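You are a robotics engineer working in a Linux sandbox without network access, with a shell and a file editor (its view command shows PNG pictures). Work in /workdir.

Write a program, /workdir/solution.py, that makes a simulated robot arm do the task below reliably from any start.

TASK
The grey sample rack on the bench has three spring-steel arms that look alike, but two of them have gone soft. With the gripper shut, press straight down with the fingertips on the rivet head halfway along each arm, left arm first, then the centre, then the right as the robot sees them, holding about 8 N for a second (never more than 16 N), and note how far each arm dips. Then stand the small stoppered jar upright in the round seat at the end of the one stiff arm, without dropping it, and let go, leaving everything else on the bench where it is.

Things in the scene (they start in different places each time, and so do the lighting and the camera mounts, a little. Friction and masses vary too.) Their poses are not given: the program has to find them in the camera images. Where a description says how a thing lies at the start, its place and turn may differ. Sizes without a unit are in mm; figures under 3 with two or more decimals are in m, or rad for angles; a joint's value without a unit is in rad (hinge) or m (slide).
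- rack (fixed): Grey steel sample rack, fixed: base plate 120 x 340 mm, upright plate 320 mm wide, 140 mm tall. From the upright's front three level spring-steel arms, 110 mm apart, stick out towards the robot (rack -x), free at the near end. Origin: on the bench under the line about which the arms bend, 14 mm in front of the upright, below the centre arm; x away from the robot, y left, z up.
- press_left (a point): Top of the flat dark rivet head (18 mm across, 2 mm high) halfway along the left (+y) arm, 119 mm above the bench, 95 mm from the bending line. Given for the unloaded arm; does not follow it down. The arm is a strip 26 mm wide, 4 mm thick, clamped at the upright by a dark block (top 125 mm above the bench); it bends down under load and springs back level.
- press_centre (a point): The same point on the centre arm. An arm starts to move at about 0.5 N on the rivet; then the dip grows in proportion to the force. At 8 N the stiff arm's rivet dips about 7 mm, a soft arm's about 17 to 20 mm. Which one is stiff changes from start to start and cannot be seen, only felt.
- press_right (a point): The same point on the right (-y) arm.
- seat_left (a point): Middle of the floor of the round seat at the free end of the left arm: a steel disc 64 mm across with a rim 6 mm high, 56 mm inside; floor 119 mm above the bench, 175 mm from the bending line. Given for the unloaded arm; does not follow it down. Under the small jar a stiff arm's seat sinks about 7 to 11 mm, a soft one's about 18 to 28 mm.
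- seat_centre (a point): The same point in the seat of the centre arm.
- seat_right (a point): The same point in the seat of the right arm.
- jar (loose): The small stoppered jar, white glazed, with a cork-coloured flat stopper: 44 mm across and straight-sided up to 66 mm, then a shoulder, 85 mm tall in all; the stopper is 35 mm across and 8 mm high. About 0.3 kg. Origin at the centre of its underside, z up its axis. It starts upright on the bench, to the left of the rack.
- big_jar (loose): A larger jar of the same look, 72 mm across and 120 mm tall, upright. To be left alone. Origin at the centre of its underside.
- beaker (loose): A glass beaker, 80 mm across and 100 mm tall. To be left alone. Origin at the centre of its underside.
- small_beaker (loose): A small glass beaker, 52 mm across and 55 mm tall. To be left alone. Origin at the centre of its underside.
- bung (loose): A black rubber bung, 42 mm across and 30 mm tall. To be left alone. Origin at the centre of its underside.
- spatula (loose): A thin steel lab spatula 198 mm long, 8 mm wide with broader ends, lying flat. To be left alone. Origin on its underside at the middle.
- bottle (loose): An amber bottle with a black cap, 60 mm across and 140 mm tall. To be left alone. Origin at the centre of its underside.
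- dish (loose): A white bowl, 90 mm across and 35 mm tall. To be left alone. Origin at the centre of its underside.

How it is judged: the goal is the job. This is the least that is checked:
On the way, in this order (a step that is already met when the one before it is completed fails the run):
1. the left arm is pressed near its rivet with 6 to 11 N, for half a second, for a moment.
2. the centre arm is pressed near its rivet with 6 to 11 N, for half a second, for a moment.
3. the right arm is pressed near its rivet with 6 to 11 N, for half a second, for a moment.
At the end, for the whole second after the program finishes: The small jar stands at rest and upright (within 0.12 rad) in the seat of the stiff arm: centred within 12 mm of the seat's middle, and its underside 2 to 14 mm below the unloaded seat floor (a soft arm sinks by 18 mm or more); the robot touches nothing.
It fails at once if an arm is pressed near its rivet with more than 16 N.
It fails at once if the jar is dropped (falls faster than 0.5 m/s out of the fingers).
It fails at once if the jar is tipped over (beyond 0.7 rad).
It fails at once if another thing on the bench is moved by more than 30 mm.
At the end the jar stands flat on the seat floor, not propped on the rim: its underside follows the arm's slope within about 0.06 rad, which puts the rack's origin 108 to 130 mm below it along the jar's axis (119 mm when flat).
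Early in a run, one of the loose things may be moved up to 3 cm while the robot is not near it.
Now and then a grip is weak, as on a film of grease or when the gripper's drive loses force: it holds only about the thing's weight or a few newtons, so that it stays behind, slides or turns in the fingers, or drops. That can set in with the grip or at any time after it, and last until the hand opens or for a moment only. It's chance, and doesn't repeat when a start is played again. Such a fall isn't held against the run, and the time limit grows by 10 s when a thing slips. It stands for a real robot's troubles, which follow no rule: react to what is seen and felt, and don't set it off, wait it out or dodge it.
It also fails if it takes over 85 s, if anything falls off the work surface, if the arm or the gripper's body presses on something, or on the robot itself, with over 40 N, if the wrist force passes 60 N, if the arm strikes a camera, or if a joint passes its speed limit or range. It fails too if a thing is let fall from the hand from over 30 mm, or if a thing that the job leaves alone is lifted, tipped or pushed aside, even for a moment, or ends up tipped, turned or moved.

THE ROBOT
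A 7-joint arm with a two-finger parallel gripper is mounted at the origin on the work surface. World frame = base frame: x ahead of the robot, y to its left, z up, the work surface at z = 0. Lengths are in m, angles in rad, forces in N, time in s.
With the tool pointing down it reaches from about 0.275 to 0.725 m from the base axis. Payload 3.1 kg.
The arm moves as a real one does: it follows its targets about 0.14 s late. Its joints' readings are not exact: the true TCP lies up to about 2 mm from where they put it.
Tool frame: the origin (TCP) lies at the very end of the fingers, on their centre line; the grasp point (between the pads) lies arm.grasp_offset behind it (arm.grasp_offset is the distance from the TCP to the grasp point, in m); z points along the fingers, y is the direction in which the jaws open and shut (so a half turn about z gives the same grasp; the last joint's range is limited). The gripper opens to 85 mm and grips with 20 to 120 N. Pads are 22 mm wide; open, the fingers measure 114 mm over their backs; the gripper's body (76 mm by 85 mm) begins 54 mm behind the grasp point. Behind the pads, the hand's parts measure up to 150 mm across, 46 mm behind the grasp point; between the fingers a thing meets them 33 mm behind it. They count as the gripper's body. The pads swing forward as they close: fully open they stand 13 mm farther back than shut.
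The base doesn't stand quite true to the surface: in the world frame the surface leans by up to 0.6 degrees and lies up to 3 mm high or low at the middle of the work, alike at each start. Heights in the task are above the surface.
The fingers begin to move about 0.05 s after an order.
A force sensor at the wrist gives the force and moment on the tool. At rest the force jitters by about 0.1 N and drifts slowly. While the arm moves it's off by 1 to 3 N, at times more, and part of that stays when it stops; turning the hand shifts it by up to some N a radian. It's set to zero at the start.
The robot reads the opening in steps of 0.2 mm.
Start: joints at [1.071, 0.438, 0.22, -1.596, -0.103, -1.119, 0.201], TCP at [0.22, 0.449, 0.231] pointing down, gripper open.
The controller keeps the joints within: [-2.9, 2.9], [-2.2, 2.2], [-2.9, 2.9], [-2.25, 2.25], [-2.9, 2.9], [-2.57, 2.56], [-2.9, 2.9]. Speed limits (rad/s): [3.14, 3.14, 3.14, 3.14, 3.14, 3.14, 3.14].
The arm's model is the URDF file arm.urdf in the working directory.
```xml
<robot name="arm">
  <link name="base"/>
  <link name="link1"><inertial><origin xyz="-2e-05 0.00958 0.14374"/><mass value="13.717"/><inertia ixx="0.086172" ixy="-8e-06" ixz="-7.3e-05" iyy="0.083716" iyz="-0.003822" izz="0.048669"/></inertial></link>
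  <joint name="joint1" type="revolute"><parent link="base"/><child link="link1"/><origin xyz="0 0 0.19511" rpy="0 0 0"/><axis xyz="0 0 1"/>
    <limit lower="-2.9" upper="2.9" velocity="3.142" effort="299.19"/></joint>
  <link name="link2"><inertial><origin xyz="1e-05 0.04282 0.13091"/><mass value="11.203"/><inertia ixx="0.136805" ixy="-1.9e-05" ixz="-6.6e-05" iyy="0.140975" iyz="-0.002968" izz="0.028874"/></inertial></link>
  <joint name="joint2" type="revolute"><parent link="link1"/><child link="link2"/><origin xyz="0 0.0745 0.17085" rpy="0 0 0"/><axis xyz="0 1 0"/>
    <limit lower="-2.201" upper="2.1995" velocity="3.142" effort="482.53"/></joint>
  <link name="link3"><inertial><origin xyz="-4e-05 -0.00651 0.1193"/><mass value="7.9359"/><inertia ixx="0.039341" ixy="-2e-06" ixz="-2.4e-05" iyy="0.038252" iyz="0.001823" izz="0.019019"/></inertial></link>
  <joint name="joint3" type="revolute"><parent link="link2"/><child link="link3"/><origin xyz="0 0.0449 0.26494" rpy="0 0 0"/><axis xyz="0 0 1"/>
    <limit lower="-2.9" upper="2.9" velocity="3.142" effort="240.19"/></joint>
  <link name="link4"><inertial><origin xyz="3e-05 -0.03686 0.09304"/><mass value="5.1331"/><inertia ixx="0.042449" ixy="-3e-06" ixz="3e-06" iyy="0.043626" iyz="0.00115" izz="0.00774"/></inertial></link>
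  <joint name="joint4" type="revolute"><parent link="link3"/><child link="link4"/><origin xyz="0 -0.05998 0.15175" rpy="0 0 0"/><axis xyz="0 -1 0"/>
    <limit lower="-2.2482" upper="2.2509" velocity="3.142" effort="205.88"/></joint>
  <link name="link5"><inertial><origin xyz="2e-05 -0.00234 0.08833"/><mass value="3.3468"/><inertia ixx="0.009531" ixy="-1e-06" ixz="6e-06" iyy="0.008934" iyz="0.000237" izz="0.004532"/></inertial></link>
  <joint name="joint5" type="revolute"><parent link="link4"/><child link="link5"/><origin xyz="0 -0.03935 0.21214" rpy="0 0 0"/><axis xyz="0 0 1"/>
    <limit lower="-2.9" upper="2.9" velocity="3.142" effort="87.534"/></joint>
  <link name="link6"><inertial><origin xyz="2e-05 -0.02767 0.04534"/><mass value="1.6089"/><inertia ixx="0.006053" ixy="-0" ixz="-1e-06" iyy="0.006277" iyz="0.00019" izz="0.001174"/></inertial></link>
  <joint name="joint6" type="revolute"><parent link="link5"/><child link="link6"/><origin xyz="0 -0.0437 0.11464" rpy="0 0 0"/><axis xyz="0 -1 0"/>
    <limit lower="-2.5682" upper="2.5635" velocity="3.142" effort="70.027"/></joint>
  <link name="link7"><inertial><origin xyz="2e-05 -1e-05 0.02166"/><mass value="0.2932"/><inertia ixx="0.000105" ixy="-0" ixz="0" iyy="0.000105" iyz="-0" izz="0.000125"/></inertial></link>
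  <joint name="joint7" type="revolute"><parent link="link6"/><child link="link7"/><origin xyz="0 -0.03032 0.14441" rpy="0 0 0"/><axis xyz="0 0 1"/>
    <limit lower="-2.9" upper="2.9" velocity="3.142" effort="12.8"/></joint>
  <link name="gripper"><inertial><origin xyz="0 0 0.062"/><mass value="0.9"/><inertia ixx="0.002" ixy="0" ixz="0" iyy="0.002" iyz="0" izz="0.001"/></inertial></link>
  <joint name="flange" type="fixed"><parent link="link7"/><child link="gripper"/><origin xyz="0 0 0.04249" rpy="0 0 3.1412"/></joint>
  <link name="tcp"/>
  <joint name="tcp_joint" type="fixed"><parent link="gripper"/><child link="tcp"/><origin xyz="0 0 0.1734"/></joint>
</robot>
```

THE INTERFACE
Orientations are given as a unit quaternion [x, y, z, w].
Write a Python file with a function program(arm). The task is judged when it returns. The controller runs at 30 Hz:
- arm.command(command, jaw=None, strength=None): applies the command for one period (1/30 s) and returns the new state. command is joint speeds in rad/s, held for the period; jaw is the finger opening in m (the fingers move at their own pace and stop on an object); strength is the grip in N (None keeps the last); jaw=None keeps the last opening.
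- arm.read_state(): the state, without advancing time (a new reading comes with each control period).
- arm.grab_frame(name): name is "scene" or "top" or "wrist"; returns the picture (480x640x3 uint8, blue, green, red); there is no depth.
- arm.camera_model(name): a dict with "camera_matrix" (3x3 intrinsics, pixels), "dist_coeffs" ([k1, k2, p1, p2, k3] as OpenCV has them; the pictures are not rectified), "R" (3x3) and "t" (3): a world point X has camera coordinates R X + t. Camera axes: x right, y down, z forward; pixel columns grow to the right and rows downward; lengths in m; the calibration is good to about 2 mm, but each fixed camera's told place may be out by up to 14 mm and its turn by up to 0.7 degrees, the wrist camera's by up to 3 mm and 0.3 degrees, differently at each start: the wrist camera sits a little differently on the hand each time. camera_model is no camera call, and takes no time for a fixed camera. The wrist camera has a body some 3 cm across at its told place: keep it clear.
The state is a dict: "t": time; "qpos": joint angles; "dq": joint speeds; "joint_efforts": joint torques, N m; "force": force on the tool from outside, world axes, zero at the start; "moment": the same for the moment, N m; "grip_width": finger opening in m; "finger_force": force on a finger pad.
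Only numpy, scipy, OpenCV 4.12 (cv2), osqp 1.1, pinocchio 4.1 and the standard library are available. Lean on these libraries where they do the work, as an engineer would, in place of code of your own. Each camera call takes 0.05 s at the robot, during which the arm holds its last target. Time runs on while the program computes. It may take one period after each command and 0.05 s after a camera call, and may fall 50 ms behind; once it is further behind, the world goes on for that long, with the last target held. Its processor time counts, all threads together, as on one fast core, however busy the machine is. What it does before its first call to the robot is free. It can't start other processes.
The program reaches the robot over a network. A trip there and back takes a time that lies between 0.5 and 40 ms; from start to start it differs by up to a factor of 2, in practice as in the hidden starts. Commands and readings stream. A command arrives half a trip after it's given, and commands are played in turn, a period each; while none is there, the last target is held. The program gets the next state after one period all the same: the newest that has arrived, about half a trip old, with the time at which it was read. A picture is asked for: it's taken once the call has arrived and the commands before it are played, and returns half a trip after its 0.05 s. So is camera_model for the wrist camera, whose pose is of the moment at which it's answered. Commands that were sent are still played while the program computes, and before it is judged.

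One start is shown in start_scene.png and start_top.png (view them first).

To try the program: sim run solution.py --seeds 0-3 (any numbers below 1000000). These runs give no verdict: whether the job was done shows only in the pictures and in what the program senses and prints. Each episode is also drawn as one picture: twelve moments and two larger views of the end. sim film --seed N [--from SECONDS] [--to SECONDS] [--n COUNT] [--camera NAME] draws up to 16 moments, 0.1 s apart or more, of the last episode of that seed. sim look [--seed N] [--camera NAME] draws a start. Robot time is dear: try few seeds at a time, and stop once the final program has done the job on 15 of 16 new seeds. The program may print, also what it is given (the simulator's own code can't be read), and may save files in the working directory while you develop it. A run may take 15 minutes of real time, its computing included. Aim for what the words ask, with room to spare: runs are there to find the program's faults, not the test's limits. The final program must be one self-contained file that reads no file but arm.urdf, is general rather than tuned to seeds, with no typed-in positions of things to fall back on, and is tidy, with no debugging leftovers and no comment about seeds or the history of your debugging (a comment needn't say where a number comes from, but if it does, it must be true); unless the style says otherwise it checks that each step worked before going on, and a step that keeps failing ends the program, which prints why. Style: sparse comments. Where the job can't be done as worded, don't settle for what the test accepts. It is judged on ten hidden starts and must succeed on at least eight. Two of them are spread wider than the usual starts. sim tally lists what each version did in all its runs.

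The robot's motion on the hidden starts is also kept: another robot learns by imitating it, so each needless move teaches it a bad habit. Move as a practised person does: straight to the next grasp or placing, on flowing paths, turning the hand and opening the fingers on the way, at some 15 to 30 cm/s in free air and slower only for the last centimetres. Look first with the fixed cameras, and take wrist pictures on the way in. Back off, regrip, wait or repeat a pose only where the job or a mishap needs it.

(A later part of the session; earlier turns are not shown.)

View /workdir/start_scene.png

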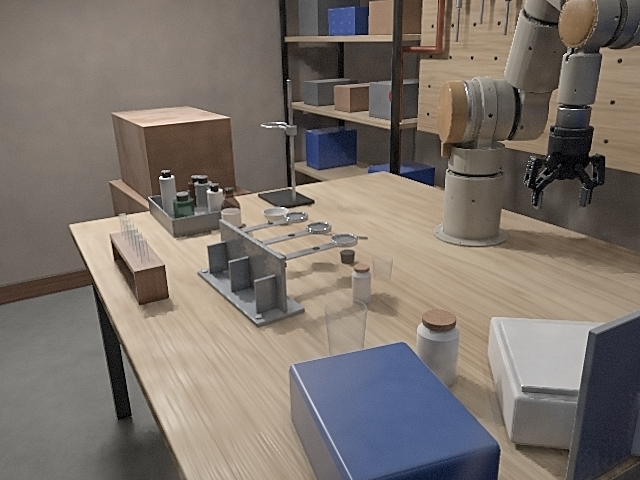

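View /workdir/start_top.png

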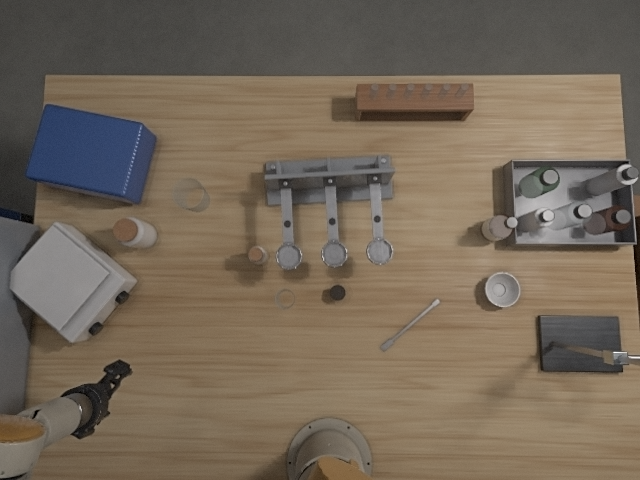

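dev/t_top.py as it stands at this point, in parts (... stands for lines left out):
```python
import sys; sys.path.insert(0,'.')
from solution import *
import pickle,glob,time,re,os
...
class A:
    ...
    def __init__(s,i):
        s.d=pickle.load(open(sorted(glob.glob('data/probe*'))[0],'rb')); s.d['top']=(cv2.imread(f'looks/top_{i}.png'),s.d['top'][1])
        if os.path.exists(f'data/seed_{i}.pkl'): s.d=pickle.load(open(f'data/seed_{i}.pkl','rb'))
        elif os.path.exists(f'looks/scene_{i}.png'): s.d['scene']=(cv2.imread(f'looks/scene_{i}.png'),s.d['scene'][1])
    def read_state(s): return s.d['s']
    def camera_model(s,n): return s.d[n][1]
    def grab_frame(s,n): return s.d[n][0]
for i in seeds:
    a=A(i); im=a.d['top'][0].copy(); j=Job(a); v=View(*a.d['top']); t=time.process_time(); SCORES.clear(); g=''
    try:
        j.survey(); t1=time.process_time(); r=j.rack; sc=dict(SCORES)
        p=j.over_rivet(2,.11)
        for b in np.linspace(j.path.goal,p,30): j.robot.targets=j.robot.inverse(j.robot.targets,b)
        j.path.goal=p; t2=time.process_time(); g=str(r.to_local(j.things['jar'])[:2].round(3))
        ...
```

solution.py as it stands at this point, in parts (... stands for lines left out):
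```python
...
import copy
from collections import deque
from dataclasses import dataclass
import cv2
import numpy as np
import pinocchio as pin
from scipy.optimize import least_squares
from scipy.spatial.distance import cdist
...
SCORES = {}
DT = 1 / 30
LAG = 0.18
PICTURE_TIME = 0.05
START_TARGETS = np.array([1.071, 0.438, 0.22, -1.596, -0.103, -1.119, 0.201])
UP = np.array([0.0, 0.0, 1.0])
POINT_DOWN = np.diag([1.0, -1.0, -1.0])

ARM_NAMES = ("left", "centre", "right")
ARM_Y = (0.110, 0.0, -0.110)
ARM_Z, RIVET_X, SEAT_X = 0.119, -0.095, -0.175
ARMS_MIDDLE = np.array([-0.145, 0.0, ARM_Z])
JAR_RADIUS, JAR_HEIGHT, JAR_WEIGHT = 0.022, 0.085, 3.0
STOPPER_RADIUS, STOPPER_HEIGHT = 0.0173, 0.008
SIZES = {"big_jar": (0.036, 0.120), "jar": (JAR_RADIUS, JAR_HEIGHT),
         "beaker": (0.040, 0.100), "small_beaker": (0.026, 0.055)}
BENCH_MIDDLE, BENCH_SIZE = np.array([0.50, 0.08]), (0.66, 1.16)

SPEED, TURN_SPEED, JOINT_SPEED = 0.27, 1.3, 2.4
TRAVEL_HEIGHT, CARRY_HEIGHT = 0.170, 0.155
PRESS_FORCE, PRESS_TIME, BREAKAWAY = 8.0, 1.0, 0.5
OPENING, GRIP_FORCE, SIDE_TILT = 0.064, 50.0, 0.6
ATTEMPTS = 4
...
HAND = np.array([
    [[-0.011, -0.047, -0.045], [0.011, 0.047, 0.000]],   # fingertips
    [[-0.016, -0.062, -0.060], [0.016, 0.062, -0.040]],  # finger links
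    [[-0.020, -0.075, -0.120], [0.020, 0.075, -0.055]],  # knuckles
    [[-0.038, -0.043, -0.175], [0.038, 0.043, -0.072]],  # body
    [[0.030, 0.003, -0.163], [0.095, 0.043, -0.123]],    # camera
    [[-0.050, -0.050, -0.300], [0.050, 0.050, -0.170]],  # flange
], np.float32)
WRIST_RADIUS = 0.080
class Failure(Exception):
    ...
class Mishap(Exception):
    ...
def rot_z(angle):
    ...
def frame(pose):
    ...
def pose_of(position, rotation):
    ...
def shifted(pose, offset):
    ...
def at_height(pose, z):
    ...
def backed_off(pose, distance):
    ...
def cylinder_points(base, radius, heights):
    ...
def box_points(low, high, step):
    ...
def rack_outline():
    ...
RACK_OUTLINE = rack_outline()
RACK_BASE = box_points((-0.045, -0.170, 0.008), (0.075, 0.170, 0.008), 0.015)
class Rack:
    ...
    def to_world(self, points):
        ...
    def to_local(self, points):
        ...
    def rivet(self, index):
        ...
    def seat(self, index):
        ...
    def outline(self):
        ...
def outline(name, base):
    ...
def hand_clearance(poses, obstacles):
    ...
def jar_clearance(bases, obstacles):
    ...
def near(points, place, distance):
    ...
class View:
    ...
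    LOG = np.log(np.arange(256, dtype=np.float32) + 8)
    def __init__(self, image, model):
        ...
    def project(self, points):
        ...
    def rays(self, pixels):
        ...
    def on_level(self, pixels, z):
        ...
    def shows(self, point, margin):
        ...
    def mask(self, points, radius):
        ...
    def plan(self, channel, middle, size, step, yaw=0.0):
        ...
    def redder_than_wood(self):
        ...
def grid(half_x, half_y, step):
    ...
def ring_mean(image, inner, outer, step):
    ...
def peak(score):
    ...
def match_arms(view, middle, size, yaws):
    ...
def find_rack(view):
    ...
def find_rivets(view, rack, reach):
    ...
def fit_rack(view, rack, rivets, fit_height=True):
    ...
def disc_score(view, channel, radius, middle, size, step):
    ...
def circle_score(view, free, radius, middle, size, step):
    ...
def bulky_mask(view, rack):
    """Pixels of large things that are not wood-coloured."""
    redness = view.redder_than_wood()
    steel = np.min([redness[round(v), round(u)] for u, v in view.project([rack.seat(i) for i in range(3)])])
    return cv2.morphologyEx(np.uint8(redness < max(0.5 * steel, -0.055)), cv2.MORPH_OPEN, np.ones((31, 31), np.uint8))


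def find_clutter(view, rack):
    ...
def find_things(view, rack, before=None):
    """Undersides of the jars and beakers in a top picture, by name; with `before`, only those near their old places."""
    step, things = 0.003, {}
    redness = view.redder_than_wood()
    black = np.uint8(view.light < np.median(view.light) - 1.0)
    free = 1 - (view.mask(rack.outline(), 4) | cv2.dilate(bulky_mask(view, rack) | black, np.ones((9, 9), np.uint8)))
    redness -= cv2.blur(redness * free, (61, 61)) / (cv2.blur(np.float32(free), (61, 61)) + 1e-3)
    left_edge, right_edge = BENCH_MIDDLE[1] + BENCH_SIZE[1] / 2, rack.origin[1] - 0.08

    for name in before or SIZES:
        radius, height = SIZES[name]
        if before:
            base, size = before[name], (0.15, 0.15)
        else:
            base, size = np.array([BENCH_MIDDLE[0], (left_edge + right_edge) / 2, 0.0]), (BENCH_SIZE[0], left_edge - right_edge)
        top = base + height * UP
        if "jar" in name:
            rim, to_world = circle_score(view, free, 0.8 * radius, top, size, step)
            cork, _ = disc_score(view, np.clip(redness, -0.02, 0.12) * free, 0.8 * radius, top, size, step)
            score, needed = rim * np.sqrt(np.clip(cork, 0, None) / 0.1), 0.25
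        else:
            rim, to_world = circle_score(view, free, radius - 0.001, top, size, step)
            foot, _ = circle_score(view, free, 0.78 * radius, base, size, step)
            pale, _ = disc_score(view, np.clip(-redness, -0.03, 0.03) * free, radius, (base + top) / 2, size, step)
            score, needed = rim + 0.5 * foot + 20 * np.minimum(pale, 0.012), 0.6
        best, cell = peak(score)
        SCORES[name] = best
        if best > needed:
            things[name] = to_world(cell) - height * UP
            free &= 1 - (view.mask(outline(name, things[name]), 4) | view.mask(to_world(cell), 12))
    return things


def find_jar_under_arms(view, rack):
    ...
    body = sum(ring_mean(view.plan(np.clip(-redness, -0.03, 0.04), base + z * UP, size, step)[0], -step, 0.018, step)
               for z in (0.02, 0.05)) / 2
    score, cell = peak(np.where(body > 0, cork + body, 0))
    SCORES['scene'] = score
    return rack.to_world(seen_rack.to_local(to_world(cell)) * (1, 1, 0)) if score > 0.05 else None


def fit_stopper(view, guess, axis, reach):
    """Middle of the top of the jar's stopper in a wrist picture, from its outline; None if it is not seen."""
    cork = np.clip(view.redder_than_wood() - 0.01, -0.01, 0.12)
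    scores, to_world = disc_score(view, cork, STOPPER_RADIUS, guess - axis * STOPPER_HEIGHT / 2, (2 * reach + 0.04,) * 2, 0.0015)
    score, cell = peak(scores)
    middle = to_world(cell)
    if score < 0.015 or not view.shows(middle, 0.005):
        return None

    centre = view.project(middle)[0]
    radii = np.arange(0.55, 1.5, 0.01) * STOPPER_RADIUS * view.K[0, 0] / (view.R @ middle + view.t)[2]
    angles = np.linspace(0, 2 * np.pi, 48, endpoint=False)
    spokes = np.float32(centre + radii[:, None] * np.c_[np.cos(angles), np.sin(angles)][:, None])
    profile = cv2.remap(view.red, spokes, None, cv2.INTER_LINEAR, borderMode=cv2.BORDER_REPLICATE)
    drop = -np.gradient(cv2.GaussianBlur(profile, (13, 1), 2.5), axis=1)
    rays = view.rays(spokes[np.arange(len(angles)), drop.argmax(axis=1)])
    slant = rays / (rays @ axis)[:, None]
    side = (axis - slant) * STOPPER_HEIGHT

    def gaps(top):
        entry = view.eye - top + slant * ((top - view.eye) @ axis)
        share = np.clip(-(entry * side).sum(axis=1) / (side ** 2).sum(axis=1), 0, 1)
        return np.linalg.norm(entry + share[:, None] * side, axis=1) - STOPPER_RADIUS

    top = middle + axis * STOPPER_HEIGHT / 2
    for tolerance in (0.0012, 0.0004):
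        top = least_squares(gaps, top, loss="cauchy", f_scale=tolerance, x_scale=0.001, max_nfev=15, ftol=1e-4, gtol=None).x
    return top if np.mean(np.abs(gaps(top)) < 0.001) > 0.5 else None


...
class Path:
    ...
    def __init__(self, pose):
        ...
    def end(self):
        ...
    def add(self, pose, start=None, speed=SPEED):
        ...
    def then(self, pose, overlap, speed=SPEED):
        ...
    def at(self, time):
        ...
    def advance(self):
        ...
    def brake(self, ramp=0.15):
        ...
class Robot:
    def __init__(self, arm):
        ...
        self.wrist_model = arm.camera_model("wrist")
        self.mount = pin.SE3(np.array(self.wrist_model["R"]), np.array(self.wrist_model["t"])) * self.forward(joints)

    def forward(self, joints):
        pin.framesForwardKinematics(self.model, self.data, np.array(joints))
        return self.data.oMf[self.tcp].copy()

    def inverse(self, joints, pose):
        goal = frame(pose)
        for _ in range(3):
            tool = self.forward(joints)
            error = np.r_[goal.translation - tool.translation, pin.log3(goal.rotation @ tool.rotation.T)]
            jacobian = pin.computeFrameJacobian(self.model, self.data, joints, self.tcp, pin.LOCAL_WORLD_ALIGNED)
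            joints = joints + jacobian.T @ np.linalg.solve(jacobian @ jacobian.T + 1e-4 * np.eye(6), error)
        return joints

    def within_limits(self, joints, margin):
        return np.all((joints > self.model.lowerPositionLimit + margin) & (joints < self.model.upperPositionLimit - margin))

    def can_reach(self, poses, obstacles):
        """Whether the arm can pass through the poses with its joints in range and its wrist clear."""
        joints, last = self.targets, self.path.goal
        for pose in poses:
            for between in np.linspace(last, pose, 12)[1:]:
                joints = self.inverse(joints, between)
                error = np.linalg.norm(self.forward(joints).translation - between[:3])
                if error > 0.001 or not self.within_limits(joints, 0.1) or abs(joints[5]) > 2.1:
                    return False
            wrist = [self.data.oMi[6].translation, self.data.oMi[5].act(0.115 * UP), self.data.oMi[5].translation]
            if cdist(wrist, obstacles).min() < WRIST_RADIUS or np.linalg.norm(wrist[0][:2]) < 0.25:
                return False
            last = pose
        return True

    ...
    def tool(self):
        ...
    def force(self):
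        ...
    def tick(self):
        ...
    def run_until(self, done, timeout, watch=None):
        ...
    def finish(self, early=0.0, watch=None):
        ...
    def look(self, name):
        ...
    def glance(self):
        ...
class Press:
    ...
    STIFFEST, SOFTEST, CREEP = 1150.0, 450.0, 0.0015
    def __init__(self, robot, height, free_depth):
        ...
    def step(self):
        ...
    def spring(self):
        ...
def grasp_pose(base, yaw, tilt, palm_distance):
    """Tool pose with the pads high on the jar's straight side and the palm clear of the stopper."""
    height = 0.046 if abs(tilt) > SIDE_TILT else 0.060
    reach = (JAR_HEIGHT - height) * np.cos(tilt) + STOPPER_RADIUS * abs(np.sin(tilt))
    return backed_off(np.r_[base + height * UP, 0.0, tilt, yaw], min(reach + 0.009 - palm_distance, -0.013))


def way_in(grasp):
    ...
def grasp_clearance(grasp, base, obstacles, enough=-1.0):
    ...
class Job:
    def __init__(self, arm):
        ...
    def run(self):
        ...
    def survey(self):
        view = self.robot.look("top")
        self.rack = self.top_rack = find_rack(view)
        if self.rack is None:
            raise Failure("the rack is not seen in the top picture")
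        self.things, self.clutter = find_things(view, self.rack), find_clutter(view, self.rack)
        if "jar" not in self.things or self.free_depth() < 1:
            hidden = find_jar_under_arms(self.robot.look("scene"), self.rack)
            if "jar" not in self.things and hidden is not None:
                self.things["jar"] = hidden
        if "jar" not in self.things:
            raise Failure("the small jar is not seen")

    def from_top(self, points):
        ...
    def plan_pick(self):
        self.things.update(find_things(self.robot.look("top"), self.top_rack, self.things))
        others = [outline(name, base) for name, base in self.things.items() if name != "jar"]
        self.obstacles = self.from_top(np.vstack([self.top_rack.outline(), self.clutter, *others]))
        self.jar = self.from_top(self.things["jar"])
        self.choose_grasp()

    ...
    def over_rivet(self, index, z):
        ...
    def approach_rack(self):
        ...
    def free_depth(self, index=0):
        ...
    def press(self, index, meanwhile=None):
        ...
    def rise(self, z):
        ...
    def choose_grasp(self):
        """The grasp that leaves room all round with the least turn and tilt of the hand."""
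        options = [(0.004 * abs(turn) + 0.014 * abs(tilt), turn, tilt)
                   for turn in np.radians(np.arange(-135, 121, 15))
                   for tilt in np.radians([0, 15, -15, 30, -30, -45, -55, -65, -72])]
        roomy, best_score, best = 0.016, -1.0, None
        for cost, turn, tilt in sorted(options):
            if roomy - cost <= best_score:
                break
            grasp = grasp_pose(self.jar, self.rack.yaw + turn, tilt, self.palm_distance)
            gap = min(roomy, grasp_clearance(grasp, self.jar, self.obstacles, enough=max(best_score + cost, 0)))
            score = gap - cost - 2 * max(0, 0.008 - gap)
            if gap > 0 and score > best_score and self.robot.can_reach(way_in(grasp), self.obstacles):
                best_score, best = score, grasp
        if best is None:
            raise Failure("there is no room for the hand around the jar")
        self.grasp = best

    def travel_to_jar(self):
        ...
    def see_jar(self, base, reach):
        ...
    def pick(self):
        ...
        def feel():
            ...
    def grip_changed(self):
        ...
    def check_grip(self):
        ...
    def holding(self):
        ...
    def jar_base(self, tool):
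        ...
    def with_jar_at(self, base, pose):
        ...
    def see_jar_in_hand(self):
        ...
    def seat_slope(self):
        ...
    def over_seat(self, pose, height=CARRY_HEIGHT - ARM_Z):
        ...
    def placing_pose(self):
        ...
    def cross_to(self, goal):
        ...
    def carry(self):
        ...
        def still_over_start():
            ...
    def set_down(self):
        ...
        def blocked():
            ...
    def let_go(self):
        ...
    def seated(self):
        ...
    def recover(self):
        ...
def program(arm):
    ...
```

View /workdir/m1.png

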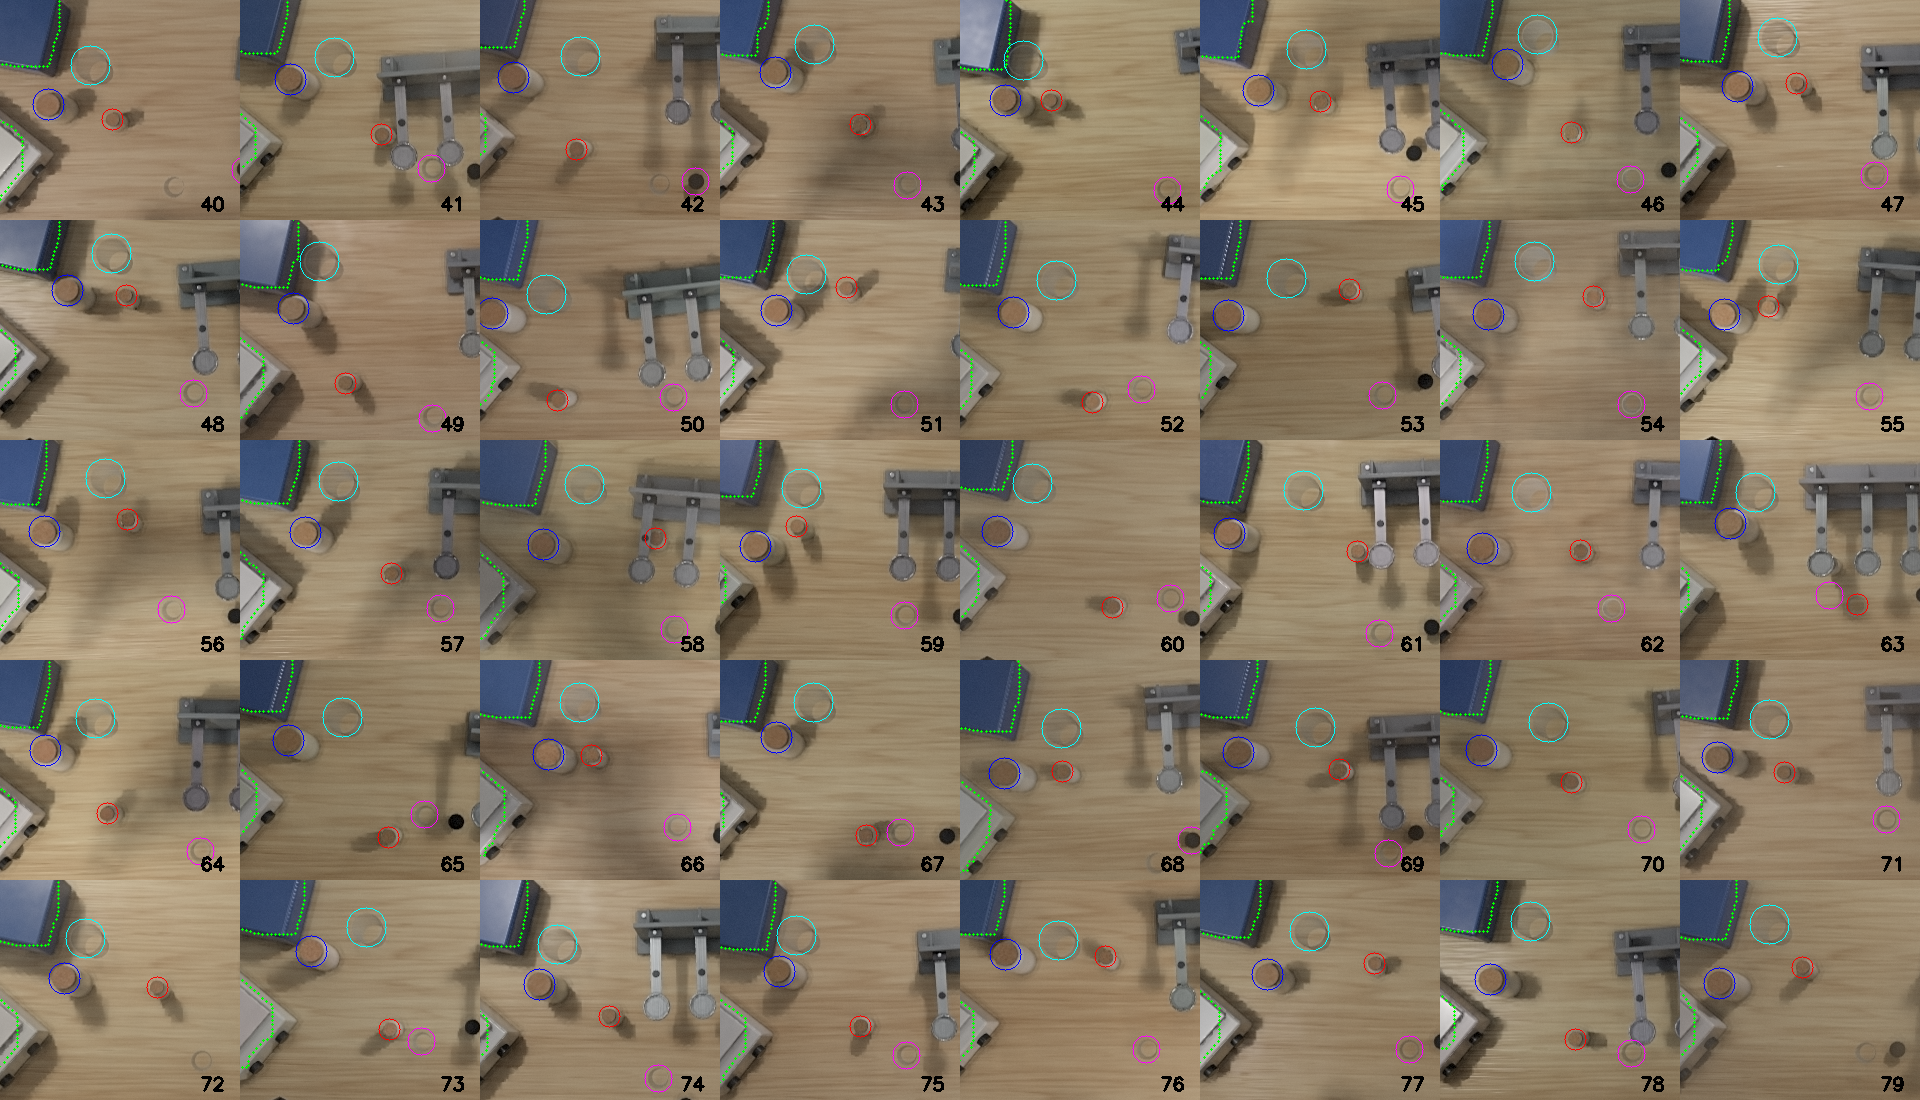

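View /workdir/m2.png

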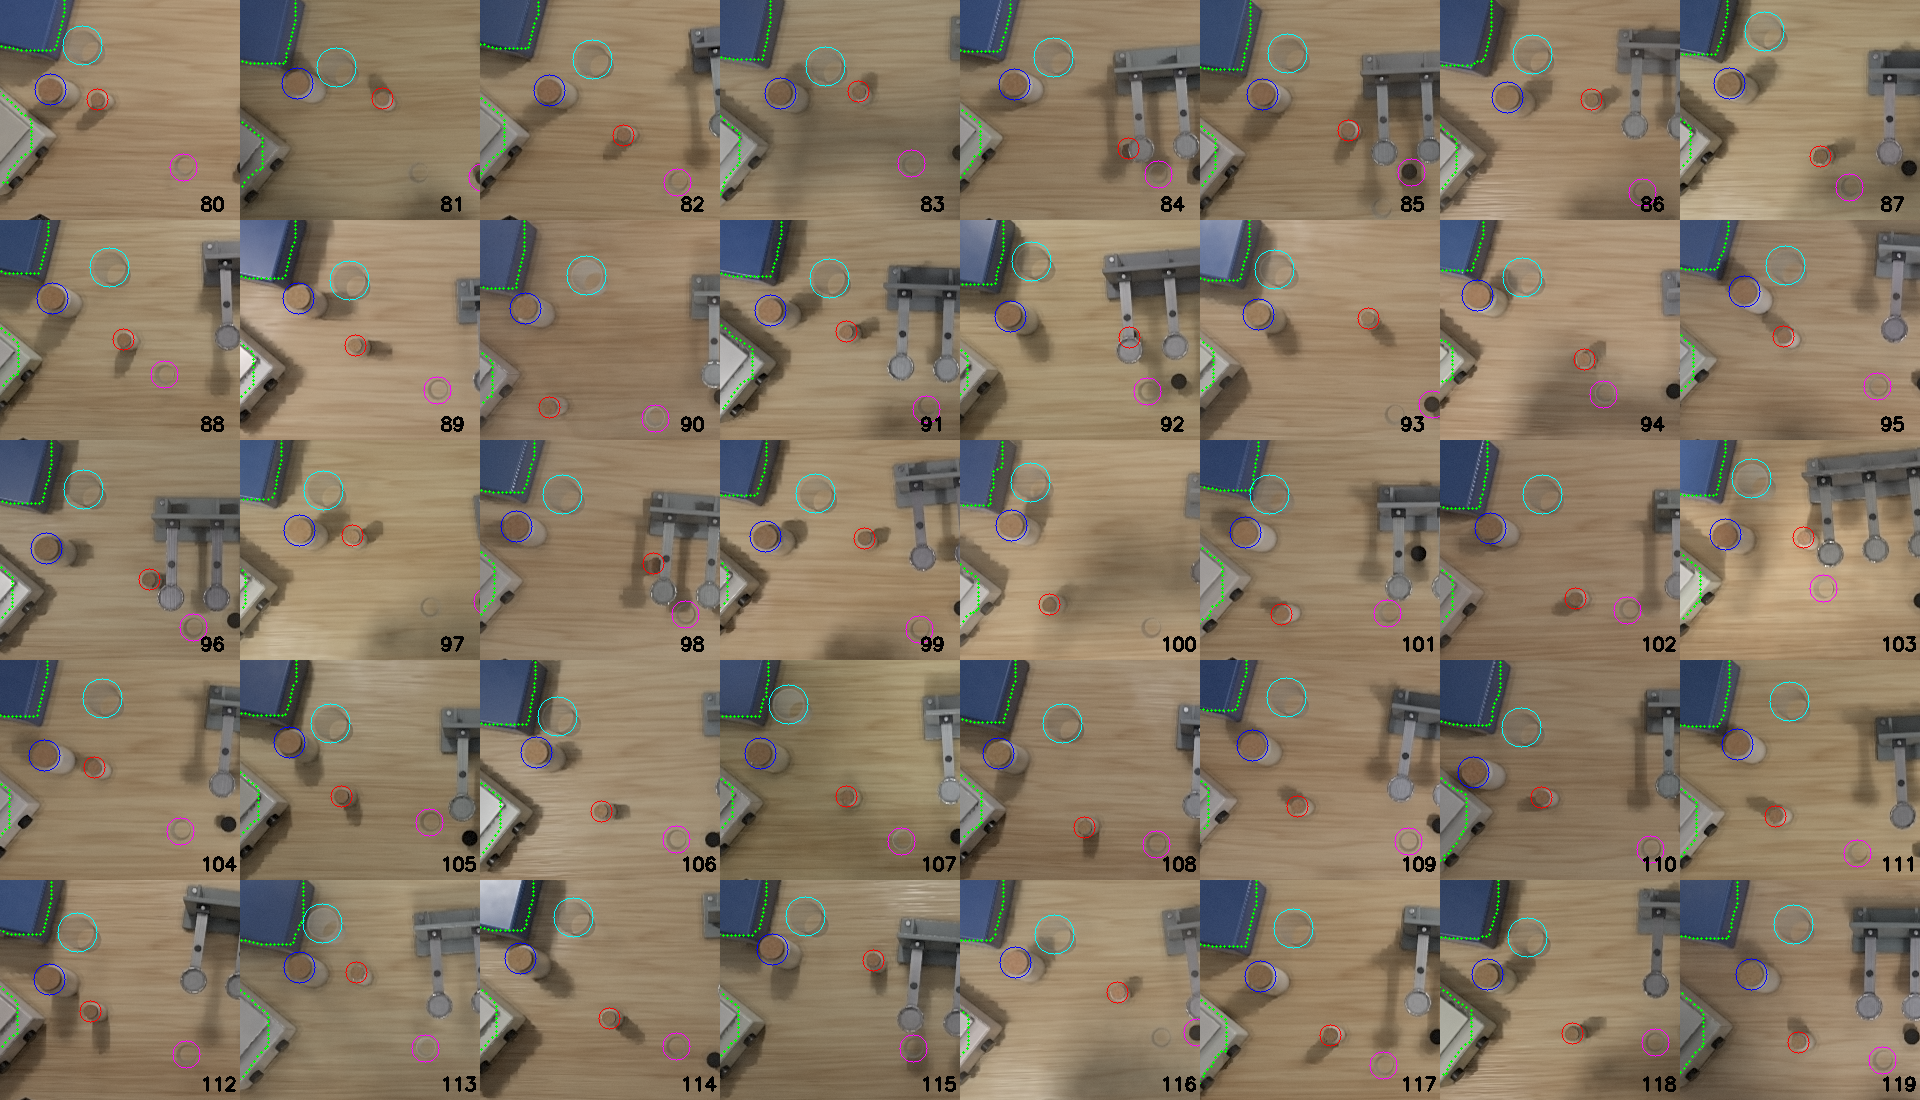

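```bash
cd /workdir; cat > dev/ed.py <<'E'
s=open('solution.py').read()
def between(a,b,new):
    global s
    i=s.index(a); j=s.index(b,i) if b else len(s); s=s[:i]+new+s[j:]
def rep(a,b):
    global s
    assert s.count(a)==1,a; s=s.replace(a,b)
def save(): open('solution.py','w').write(s)
E
cat > dev/e2.py <<'E'
from ed import *
rep('''SIZES = {"big_jar": (0.036, 0.120), "jar": (JAR_RADIUS, JAR_HEIGHT),''','''SIZES = {"bung": (0.021, 0.030), "big_jar": (0.036, 0.120), "jar": (JAR_RADIUS, JAR_HEIGHT),''')
rep('''    """Undersides of the jars and beakers in a top picture, by name; with `before`, only those near their old places."""
    step, things = 0.003, {}''','''    """The undersides of the loose things in a top picture, and their scores, by name.

    With `before`, each thing is only looked for near its old place.
    """
    step, things, scores = 0.003, {}, {}''')
rep('''        if "jar" in name:
            rim, to_world = circle_score(view, free, 0.8 * radius, top, size, step)''','''        if name == "bung":
            dark = np.clip(np.median(view.light) - view.light, 0.3, 1.0) * (1 - fixed) + 0.6 * fixed
            (score, to_world), needed = disc_score(view, np.float32(dark), radius, top, size, step), 0.3
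        elif "jar" in name:
            rim, to_world = circle_score(view, free, 0.8 * radius, top, size, step)''')
rep('''    black = np.uint8(view.light < np.median(view.light) - 1.0)
    free = 1 - (view.mask(rack.outline(), 4) | cv2.dilate(bulky_mask(view, rack) | black, np.ones((9, 9), np.uint8)))
''','''    black = np.uint8(view.light < np.median(view.light) - 1.0)
    fixed = view.mask(rack.outline(), 4) | cv2.dilate(bulky_mask(view, rack), np.ones((9, 9), np.uint8))
    free = 1 - (fixed | cv2.dilate(black, np.ones((9, 9), np.uint8)))
''')
rep('''        best, cell = peak(score)
        SCORES[name] = best
        if best > needed:''','''        scores[name], cell = peak(score)
        SCORES[name] = scores[name]
        if scores[name] > needed:''')
rep('''    return things


def find_jar_under_arms(view, rack):''','''    return things, scores


def find_jar_under_arms(view, rack, big_jar):''')
rep('''view.redder_than_wood()
    cork, to_world = disc_score(view, np.clip(redness, -0.03''','''view.redder_than_wood()
    if big_jar is not None:
        redness *= 1 - view.mask(seen_rack.to_world(rack.to_local(outline("big_jar", big_jar))), 8)
    cork, to_world = disc_score(view, np.clip(redness, -0.03''')
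between('        self.things, self.clutter = find_things','        if "jar" not in self.things:\n            raise','''        (self.things, scores), self.clutter = find_things(view, self.rack), find_clutter(view, self.rack)
        if scores["jar"] < 0.35:
            hidden = find_jar_under_arms(self.robot.look("scene"), self.rack, self.things.get("big_jar"))
            if hidden is not None:
                self.things["jar"] = hidden
''')
rep('self.top_rack, self.things))','self.top_rack, self.things)[0])')
save()
E
PYTHONPATH=dev python dev/e2.py; for s in 43 93 108; do p=$(sim look --seed $s --camera scene | awk '{print $2}'); mv $p looks/scene_$s.png; done; python dev/t_top.py '[58,63,84,92,98,43,93,108,42,68,85,116,59]'
cat > dev/t_side.py <<'E'
import sys; sys.argv=['', '[]']
exec(open('dev/t_top.py').read().split('for i in seeds')[0])
import solution
for i in (58,63,92):
    j=Job(A(i)); j.survey(); R=j.robot
    p=j.over_rivet(2,.11)
    for b in np.linspace(j.path.goal,p,30): R.targets=R.inverse(R.targets,b)
    j.path.goal=p
    try: j.plan_pick()
    except Failure: pass
    res=[]
    for h in (0.036,0.046,0.06,0.066):
      for turn in range(-135,121,15):
        for tilt in (0,15,-15,22,-22,30,-30,-45,-55,-65,-72,-78):
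            t=np.radians(tilt)
            if (abs(tilt)>35)!=(h<0.05): continue
            reach=(JAR_HEIGHT-h)*np.cos(t)+STOPPER_RADIUS*abs(np.sin(t))
            g=backed_off(np.r_[j.jar+h*UP,0,t,j.rack.yaw+np.radians(turn)],min(reach+0.009-j.palm_distance,-0.013))
            gap=grasp_clearance(g,j.jar,j.obstacles,-0.004)
            if gap>-0.003:
                q=R.targets; last=p; worst=0
                for ps in way_in(g):
                    for b in np.linspace(last,ps,12)[1:]: q=R.inverse(q,b); worst=max(worst,np.linalg.norm(R.forward(q).translation-b[:3]))
                    last=ps
                w=[R.data.oMi[6].translation,R.data.oMi[5].act(0.115*UP),R.data.oMi[5].translation]
                res.append((round(gap*1e3),h,turn,tilt,R.can_reach(way_in(g),j.obstacles),round(worst*1e3),q.round(1),cdist(w,j.obstacles).min().round(2),w[0].round(2)))
    print(i,j.jar.round(3),j.rack.to_local(j.jar).round(3))
    for r in sorted(res,key=lambda r:-r[0])[:22]: print('  ',*r)
E
python dev/t_side.py
```

```text
58 bung 0.25 big_j 0.84 jar 0.28 beake 1.00 small 0.89 scene 0.11 [-0.079  0.096] FAIL there is no room for the hand around the jar
63 bung 0.38 big_j 0.62 jar 0.13 beake 1.05 small 0.63 scene 0.15 [-0.177  0.093] FAIL there is no room for the hand around the jar
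84 bung 0.55 big_j 0.76 jar 0.19 beake 0.97 small 0.89 scene 0.10 [-0.169  0.143] yaw -90 tilt -45 gap 16 113 167ms -92 -92 -92[ 1.2  1.6 -1.  -1.1  0.5 -1.2  2. ]
92 bung 0.54 big_j 0.79 jar 0.09 beake 0.68 small 0.71 scene 0.11 [-0.141  0.113] yaw -60 tilt -72 gap 13 96 203ms FAIL the seat is out of reach
98 bung 0.42 big_j 0.80 jar 0.18 beake 0.97 small 0.89 scene 0.07 [-0.107  0.143] yaw -90 tilt -45 gap 22 122 110ms -92 -92 -92[ 1.   1.7 -0.9 -0.8  0.4 -1.4  2.1]
43 bung 0.63 big_j 0.59 jar 0.10 beake 0.97 small 0.98 scene 0.05 [-0.082  0.078] yaw -90 tilt -72 gap 14 129 159ms FAIL the seat is out of reach
93 bung 0.34 big_j 0.52 jar 0.33 beake 0.84 small 1.08 scene 0.06 [-0.264  0.012] yaw 0 tilt 0 gap 19 124 36ms 0 0 0
108 bung 0.60 big_j 0.52 jar 0.07 beake 1.15 small 1.15 scene 0.05 [-0.087  0.063] FAIL there is no room for the hand around the jar
42 bung 0.42 big_j 0.81 jar 0.77 beake 0.91 small 0.91 [-0.261  0.366] yaw 0 tilt 0 gap 1000 123 40ms 0 0 0
68 bung 0.44 big_j 0.74 jar 0.61 beake 0.93 small 0.76 [-0.132  0.379] yaw 0 tilt 0 gap 20 117 44ms 0 0 0
85 bung 0.45 big_j 0.82 jar 0.50 beake 0.97 small 0.64 [-0.113  0.201] yaw 60 tilt 0 gap 24 112 64ms 60 60 60
116 bung 0.37 big_j 0.90 jar 0.70 beake 0.83 small 0.98 [-0.11  0.31] yaw 0 tilt 0 gap 91 121 44ms 0 0 0
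59 bung 0.61 big_j 0.77 jar 0.72 beake 0.75 small 1.14 [-0.073  0.386] yaw 45 tilt -45 gap 11 109 161ms 0 -31 -47[ 0.5  1.   0.2 -1.7  0.1  0.3 -0.2]
58 [0.591 0.175 0.   ] [-0.09   0.089  0.   ]
   3 0.036 -60 -78 False 0 [ 1.   2.1 -1.2 -0.6  0.1 -1.3  2.2] 0.09 [0.38 0.57 0.22]
   2 0.036 -60 -72 False 0 [ 1.   2.  -1.1 -0.7  0.1 -1.2  2.1] 0.02 [0.38 0.56 0.13]
   2 0.046 -60 -72 False 0 [ 1.1  2.  -1.1 -0.7  0.1 -1.2  2.1] 0.02 [0.38 0.56 0.14]
   2 0.046 -60 -78 False 0 [ 1.   2.1 -1.2 -0.6  0.1 -1.3  2.2] 0.09 [0.38 0.57 0.22]
   0 0.06 -90 30 True 0 [ 0.1  1.  -0.  -1.2  0.7 -1.   1.3] 0.25 [0.59 0.03 0.38]
   0 0.06 90 -30 True 0 [-0.3  0.9  0.6 -1.5  0.1 -0.7 -1.5] 0.26 [0.58 0.03 0.38]
   -1 0.066 -90 30 True 0 [ 0.1  1.  -0.  -1.2  0.7 -1.   1.3] 0.26 [0.59 0.03 0.38]
   -1 0.066 90 -30 True 0 [-0.3  0.9  0.6 -1.5  0.1 -0.7 -1.5] 0.26 [0.58 0.03 0.38]
   -2 0.036 -60 -65 False 0 [ 1.1  1.9 -1.  -0.8  0.1 -1.2  2.1] 0.05 [0.38 0.55 0.17]
63 [0.492 0.186 0.   ] [-0.177  0.093  0.   ]
   -3 0.036 -90 -55 False 1 [ 0.7  2.2 -0.2  0.7 -0.6 -2.3  2.1] 0.07 [0.47 0.59 0.36]
92 [0.517 0.174 0.   ] [-0.141  0.113  0.   ]
   23 0.036 -75 -72 False 0 [ 1.1  2.  -1.1 -0.7  0.2 -1.4  2.2] 0.03 [0.36 0.59 0.13]
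   23 0.036 -75 -78 False 0 [ 1.1  2.1 -1.2 -0.6  0.2 -1.5  2.2] 0.09 [0.36 0.59 0.22]
   23 0.036 -60 -72 True 0 [ 1.3  2.1 -1.2 -1.   0.4 -1.   2. ] 0.17 [0.32 0.45 0.12]
   23 0.036 -60 -78 False 0 [ 1.3  2.2 -1.3 -1.   0.4 -1.1  2. ] 0.13 [0.26 0.54 0.11]
   22 0.046 -75 -78 False 0 [ 1.1  2.1 -1.2 -0.7  0.2 -1.5  2.2] 0.09 [0.36 0.59 0.22]
   20 0.036 -45 -72 False 0 [ 1.5  2.2 -1.3 -1.3  0.6 -0.7  1.8] 0.24 [0.18 0.46 0.16]
   20 0.036 -45 -78 False 0 [ 1.5  2.3 -1.4 -1.2  0.7 -0.7  1.8] 0.25 [0.18 0.47 0.22]
   20 0.046 -60 -78 False 0 [ 1.3  2.2 -1.3 -1.   0.4 -1.1  2. ] 0.13 [0.26 0.54 0.12]
   18 0.036 -75 -65 False 0 [ 1.1  1.9 -1.  -0.8  0.2 -1.3  2.1] 0.06 [0.36 0.58 0.17]
   18 0.046 -45 -78 False 0 [ 1.5  2.3 -1.4 -1.3  0.7 -0.7  1.8] 0.25 [0.18 0.47 0.22]
   16 0.046 -75 -72 False 0 [ 1.1  2.  -1.1 -0.7  0.2 -1.4  2.1] 0.03 [0.36 0.59 0.14]
   14 0.036 -60 -65 True 0 [ 1.3  2.  -1.1 -1.1  0.4 -0.9  1.9] 0.17 [0.33 0.44 0.16]
   13 0.046 -60 -72 True 0 [ 1.3  2.1 -1.2 -1.1  0.4 -1.   2. ] 0.17 [0.32 0.45 0.13]
   11 0.036 -45 -65 True 0 [ 1.5  2.1 -1.2 -1.4  0.6 -0.6  1.7] 0.25 [0.27 0.39 0.16]
   11 0.046 -45 -72 False 0 [ 1.5  2.2 -1.3 -1.3  0.6 -0.7  1.8] 0.24 [0.18 0.46 0.17]
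   9 0.046 -75 -65 False 0 [ 1.1  1.9 -1.  -0.8  0.2 -1.3  2.1] 0.06 [0.36 0.58 0.18]
   5 0.036 -75 -55 True 0 [ 1.1  1.7 -0.9 -1.   0.2 -1.1  2.1] 0.13 [0.41 0.45 0.21]
   5 0.046 -60 -65 True 0 [ 1.3  1.9 -1.1 -1.1  0.4 -0.9  1.9] 0.17 [0.33 0.44 0.17]
   2 0.036 -105 -45 False 13 [-0.1  1.7 -2.   1.4  1.5 -1.9  3.1] 0.17 [0.55 0.53 0.41]
   2 0.046 -45 -65 True 0 [ 1.5  2.  -1.2 -1.4  0.6 -0.6  1.7] 0.25 [0.27 0.39 0.17]
   0 0.036 -60 -55 True 0 [ 1.3  1.8 -1.  -1.2  0.3 -0.8  1.9] 0.19 [0.34 0.42 0.21]
   -1 0.046 -30 -65 True 0 [ 1.6  2.1 -1.1 -1.6  0.9 -0.2  1.3] 0.25 [0.23 0.33 0.17]
```

```bash
cd /workdir; cat > dev/e3.py <<'E'
from ed import *
between('def find_jar_under_arms(','def fit_stopper','''def find_jar_under_arms(view, rack, big_jar):
    """The jar's underside from the scene camera, which sees beneath the arms; None if it is not there."""
    step, size = 0.002, (0.28, 0.18)
    _, seen_rack = match_arms(view, rack.to_world(ARMS_MIDDLE), (0.30, 0.46), [rack.yaw])
    others = np.vstack([rack.outline(), *([] if big_jar is None else [outline("big_jar", big_jar)])])
    redness = view.redder_than_wood() * (1 - view.mask(seen_rack.to_world(rack.to_local(others)), 3))
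    base = seen_rack.to_world((-0.13, ARM_Y[0], 0.0))
    cork, to_world = disc_score(view, np.clip(redness, 0, 0.12), STOPPER_RADIUS, base + 0.081 * UP, size, step)
    body = [disc_score(view, np.clip(-redness, -0.05, 0.05), 0.02, base + z * UP, size, step)[0] for z in (0.015, 0.04, 0.06)]
    score, cell = peak(np.sqrt(np.clip(cork, 0, None) * np.clip(np.mean(body, axis=0), 0, None)))
    SCORES['scene'] = score
    return rack.to_world(seen_rack.to_local(to_world(cell)) * (1, 1, 0)) if score > 0.02 else None


''')
between('    def inverse(self','    def within_limits','''    def inverse(self, joints, pose):
        """Joints for a nearby pose. The spare joint is used to bring the elbow up as the hand moves."""
        goal = frame(pose)
        for _ in range(3):
            tool = self.forward(joints)
            error = np.r_[goal.translation - tool.translation, pin.log3(goal.rotation @ tool.rotation.T)]
            jacobian = pin.computeFrameJacobian(self.model, self.data, joints, self.tcp, pin.LOCAL_WORLD_ALIGNED)
            posture = -np.eye(7)[2] * joints[2] * min(0.7, 4.0 * np.linalg.norm(error))
            solved = np.linalg.solve(jacobian @ jacobian.T + 1e-4 * np.eye(6), error - jacobian @ posture)
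            joints = joints + posture + jacobian.T @ solved
        return joints

''')
rep('''            wrist = [self.data.oMi[6].translation, self.data.oMi[5].act(0.115 * UP), self.data.oMi[5].translation]
            if cdist(wrist, obstacles).min() < WRIST_RADIUS or np.linalg.norm(wrist[0][:2]) < 0.25:
                return False''','''            links = self.data.oMi
            wrist = [links[6].translation, links[5].act(0.115 * UP), links[5].translation]
            if cdist(wrist, obstacles).min() < WRIST_RADIUS or np.hypot(*wrist[0][:2]) < 0.25 or links[4].translation[2] < 0.3:
                return False''')
rep('np.linspace(last, pose, 12)[1:]','np.linspace(last, pose, 16)[1:]')
rep('''    height = 0.046 if abs(tilt) > SIDE_TILT else 0.060''','''    height = np.interp(abs(tilt), (SIDE_TILT, 0.8, 0.95), (0.060, 0.046, 0.032))''')
rep('''pads high on the jar's straight side and the palm clear of the stopper."""''','''pads on the jar's straight side, the lower the more the hand is tilted."""''')
rep('-45, -55, -65, -72]','-45, -55, -60, -65, -72]')
save()
E
PYTHONPATH=dev python dev/e3.py; for s in $(seq 0 30); do [ -f looks/scene_$s.png ] || { p=$(sim look --seed $s --camera scene | awk '{print $2}'); mv $p looks/scene_$s.png; }; done
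cat > dev/t_scene.py <<'E'
import sys; sys.argv=['', '[]']
exec(open('dev/t_top.py').read().split('for i in seeds')[0])
for i in [58,63,84,92,98,101,39,41,43,93,108,55]+list(range(31)):
    a=A(i); v=View(*a.d['top']); r=find_rack(v); th,_=find_things(v,r); p=find_jar_under_arms(View(*a.d['scene']),r,th.get('big_jar'))
    print(i,'%.3f'%SCORES['scene'],p is not None and r.to_local(p)[:2].round(3),'jar' in th and r.to_local(th['jar'])[:2].round(3))
E
python dev/t_scene.py; python dev/t_top.py '[58,63,84,92,98,23,41,59,61,96,103,0,29]'
```

```text
58 0.045 [-0.079  0.096] [-0.09   0.089]
63 0.055 [-0.175  0.095] [-0.274  0.028]
84 0.042 [-0.167  0.143] False
92 0.045 [-0.142  0.111] False
98 0.031 [-0.107  0.141] False
101 0.007 False [-0.235  0.397]
39 0.038 [-0.139  0.168] [-0.126  0.188]
41 0.045 [-0.122  0.16 ] [-0.117  0.169]
43 0.008 False [-0.122  0.369]
93 0.007 False [-0.043  0.388]
108 0.017 False [-0.248  0.384]
55 0.010 False [-0.097  0.38 ]
0 0.005 False [-0.257  0.451]
1 0.006 False [-0.023  0.489]
2 0.010 False [-0.144  0.342]
3 0.016 False [-0.264  0.323]
4 0.008 False [-0.019  0.296]
5 0.012 False [-0.13  0.23]
6 0.013 False [-0.131  0.279]
7 0.008 False [-0.14   0.283]
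8 0.005 False [-0.203  0.369]
9 0.006 False [-0.284  0.285]
10 0.007 False [-0.196  0.353]
11 0.012 False [-0.245  0.238]
12 0.004 False [-0.078  0.412]
13 0.010 False [-0.148  0.309]
14 0.007 False [-0.218  0.26 ]
15 0.011 False [-0.227  0.554]
16 0.013 False [-0.12   0.279]
17 0.013 False [-0.301  0.373]
18 0.017 False [-0.165  0.272]
19 0.007 False [-0.192  0.313]
20 0.006 False [-0.391  0.499]
21 0.007 False [-0.21   0.324]
22 0.009 False [-0.081  0.518]
23 0.010 False [-0.151  0.163]
24 0.009 False [-0.1    0.296]
25 0.010 False [-0.277  0.439]
26 0.008 False [-0.155  0.358]
27 0.012 False [-0.228  0.452]
28 0.008 False [-0.026  0.239]
29 0.012 False [-0.071  0.485]
30 0.010 False [-0.209  0.4  ]
58 bung 0.25 big_j 0.84 jar 0.28 beake 1.00 small 0.89 scene 0.04 [-0.079  0.096] FAIL there is no room for the hand around the jar
63 bung 0.38 big_j 0.62 jar 0.13 beake 1.05 small 0.63 scene 0.06 [-0.175  0.095] FAIL there is no room for the hand around the jar
84 bung 0.55 big_j 0.76 jar 0.19 beake 0.97 small 0.89 scene 0.04 [-0.167  0.143] yaw -90 tilt -45 gap 16 120 176ms -92 -92 -92[ 1.1  1.3 -0.4 -1.3 -0.1 -1.2  2.4]
92 bung 0.53 big_j 0.78 jar 0.15 beake 0.66 small 0.71 scene 0.04 [-0.142  0.111] yaw -60 tilt -65 gap 17 112 212ms -65 -65 -65[ 1.3  1.8 -0.9 -1.2  0.  -0.9  2.2]
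98 bung 0.42 big_j 0.80 jar 0.18 beake 0.97 small 0.89 scene 0.03 [-0.107  0.141] yaw -90 tilt -45 gap 21 135 152ms -92 -92 -92[ 0.9  1.4 -0.3 -1.  -0.3 -1.4  2.5]
23 bung 0.54 big_j 0.72 jar 0.42 beake 0.91 small 0.90 [-0.151  0.163] yaw 75 tilt 30 gap 18 100 132ms 73 73 73[ 0.6  1.2  0.2 -0.9 -0.4 -1.6 -0.3]
41 bung 0.51 big_j 0.75 jar 0.73 beake 0.91 small 0.98 [-0.117  0.169] yaw 75 tilt 15 gap 17 98 86ms 74 74 74[ 0.6  1.   0.1 -1.3 -0.3 -1.1 -0.5]
59 bung 0.61 big_j 0.77 jar 0.72 beake 0.75 small 1.14 [-0.073  0.386] yaw 45 tilt -45 gap 11 113 185ms 0 -31 -47[ 0.6  1.   0.1 -1.7 -0.   0.3 -0.1]
61 bung 0.60 big_j 0.79 jar 0.67 beake 0.99 small 0.80 [-0.157  0.174] yaw 75 tilt 15 gap 13 107 82ms 74 74 74[ 0.5  1.   0.1 -1.2 -0.3 -1.2 -0.6]
96 bung 0.51 big_j 0.78 jar 0.59 beake 1.00 small 0.97 [-0.131  0.169] yaw 75 tilt 15 gap 14 100 81ms 74 74 74[ 0.6  0.9  0.1 -1.4 -0.3 -1.1 -0.4]
103 bung 0.37 big_j 0.85 jar 0.57 beake 1.28 small 1.01 [-0.125  0.18 ] yaw 75 tilt 15 gap 27 95 92ms 74 74 74[ 0.6  1.2  0.1 -0.7 -0.3 -1.4 -0.6]
0 bung 0.59 big_j 0.75 jar 0.56 beake 0.92 small 1.08 [-0.257  0.451] yaw 0 tilt 0 gap 58 127 43ms 0 0 0
29 bung 0.53 big_j 0.87 jar 0.72 beake 0.80 small 0.98 [-0.071  0.485] yaw -75 tilt 0 gap 18 121 71ms -75 -75 -75
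```

```bash
cd /workdir; cat > dev/t_side.py <<'E'
import sys; sys.argv=['', '[]']
exec(open('dev/t_top.py').read().split('for i in seeds')[0])
import solution
for i in (58,63):
    j=Job(A(i)); j.survey(); R=j.robot
    p=j.over_rivet(2,.11)
    for b in np.linspace(j.path.goal,p,30): R.targets=R.inverse(R.targets,b)
    j.path.goal=p
    try: j.plan_pick()
    except Failure: pass
    res=[]
    for turn in range(-135,121,15):
        for tilt in (0,15,-15,22,-22,30,-30,-45,-55,-60,-65,-72):
            t=np.radians(tilt); g=grasp_pose(j.jar,j.rack.yaw+np.radians(turn),t,j.palm_distance)
            gap=grasp_clearance(g,j.jar,j.obstacles,-0.004); g0=hand_clearance([g],j.obstacles)
            if g0>-0.003:
                q=R.targets; last=p; worst=0
                for ps in way_in(g):
                    for b in np.linspace(last,ps,16)[1:]: q=R.inverse(q,b); worst=max(worst,np.linalg.norm(R.forward(q).translation-b[:3]))
                    last=ps
                w=[R.data.oMi[6].translation.copy(),R.data.oMi[5].act(0.115*UP),R.data.oMi[5].translation.copy()]; e=R.data.oMi[4].translation[2]
                res.append((round(g0*1e3),round(gap*1e3),turn,tilt,R.can_reach(way_in(g),j.obstacles),round(worst*1e3),q.round(1),cdist(w,j.obstacles).min().round(2),w[0].round(2),round(e,2)))
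    print(i,j.jar.round(3),j.rack.to_local(j.jar).round(3),{k:j.rack.to_local(v)[:2].round(2) for k,v in j.things.items()})
    for r in sorted(res,key=lambda r:-r[0])[:22]: print('  ',*r)
E
python dev/t_side.py
```

```text
58 [0.591 0.175 0.   ] [-0.09   0.089  0.   ] {'big_jar': array([-0.13,  0.36]), 'jar': array([-0.09,  0.09]), 'beaker': array([0.03, 0.28]), 'small_beaker': array([-0.31,  0.02])}
   8 -22 -90 -55 False 1574 [ 10.6  52.8   3.9  28.2 -57.5  14.6  31.7] 0.38 [ 0.14 -0.19  0.34] 0.04
   3 -23 -75 -55 False 12 [ 0.8  1.9  0.5  0.3 -1.4 -1.9  1.9] 0.07 [0.52 0.47 0.21] 0.21
   2 2 -60 -72 False 0 [ 0.9  1.6 -0.3 -0.9 -0.8 -1.4  2.5] 0.1 [0.42 0.46 0.12] 0.35
   0 0 -90 30 True 0 [ 0.1  1.  -0.  -1.2  0.7 -1.   1.3] 0.25 [0.59 0.03 0.38] 0.6
   0 0 90 -30 True 0 [-0.1  0.9  0.2 -1.4  0.4 -0.9 -1.7] 0.26 [0.59 0.03 0.38] 0.61
   -1 -16 -105 -55 False 1619 [ -0.6 -41.9  21.2 -92.7  39.  -71.3  60.8] 0.26 [ 0.2  -0.19 -0.13] 0.13
63 [0.494 0.188 0.   ] [-0.175  0.095  0.   ] {'bung': array([-0.46,  0.42]), 'big_jar': array([-0.08,  0.32]), 'jar': array([-0.18,  0.1 ]), 'beaker': array([0.  , 0.27]), 'small_beaker': array([-0.25,  0.1 ])}
   0 -27 -90 -72 False 1531 [ 2.770e+01  4.980e+01  2.040e+01  8.270e+01 -2.364e+02  1.000e-01
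  2.380e+01] 0.81 [ 0.27 -0.02  0.95] 0.76
   -1 -26 -120 -55 False 1476 [-52.8   0.2  10.8  -2.6  12.3 -75.7  -7.1] 0.53 [0.12 0.1  0.53] 0.79
   -1 -24 -105 -55 False 1502 [  7.   20.6   0.8 -24.7 -17.4  46.2 -57.9] 0.14 [0.57 0.44 0.26] 0.26
   -2 -20 -90 -65 False 263 [ 0.3  1.5  1.1 -1.1 -1.6 -2.3  2.9] 0.05 [0.46 0.51 0.17] 0.32
   -3 -3 -90 -60 False 56 [ 0.2  1.6  1.4 -1.3 -1.7 -2.4  3. ] 0.08 [0.46 0.49 0.2 ] 0.3
```

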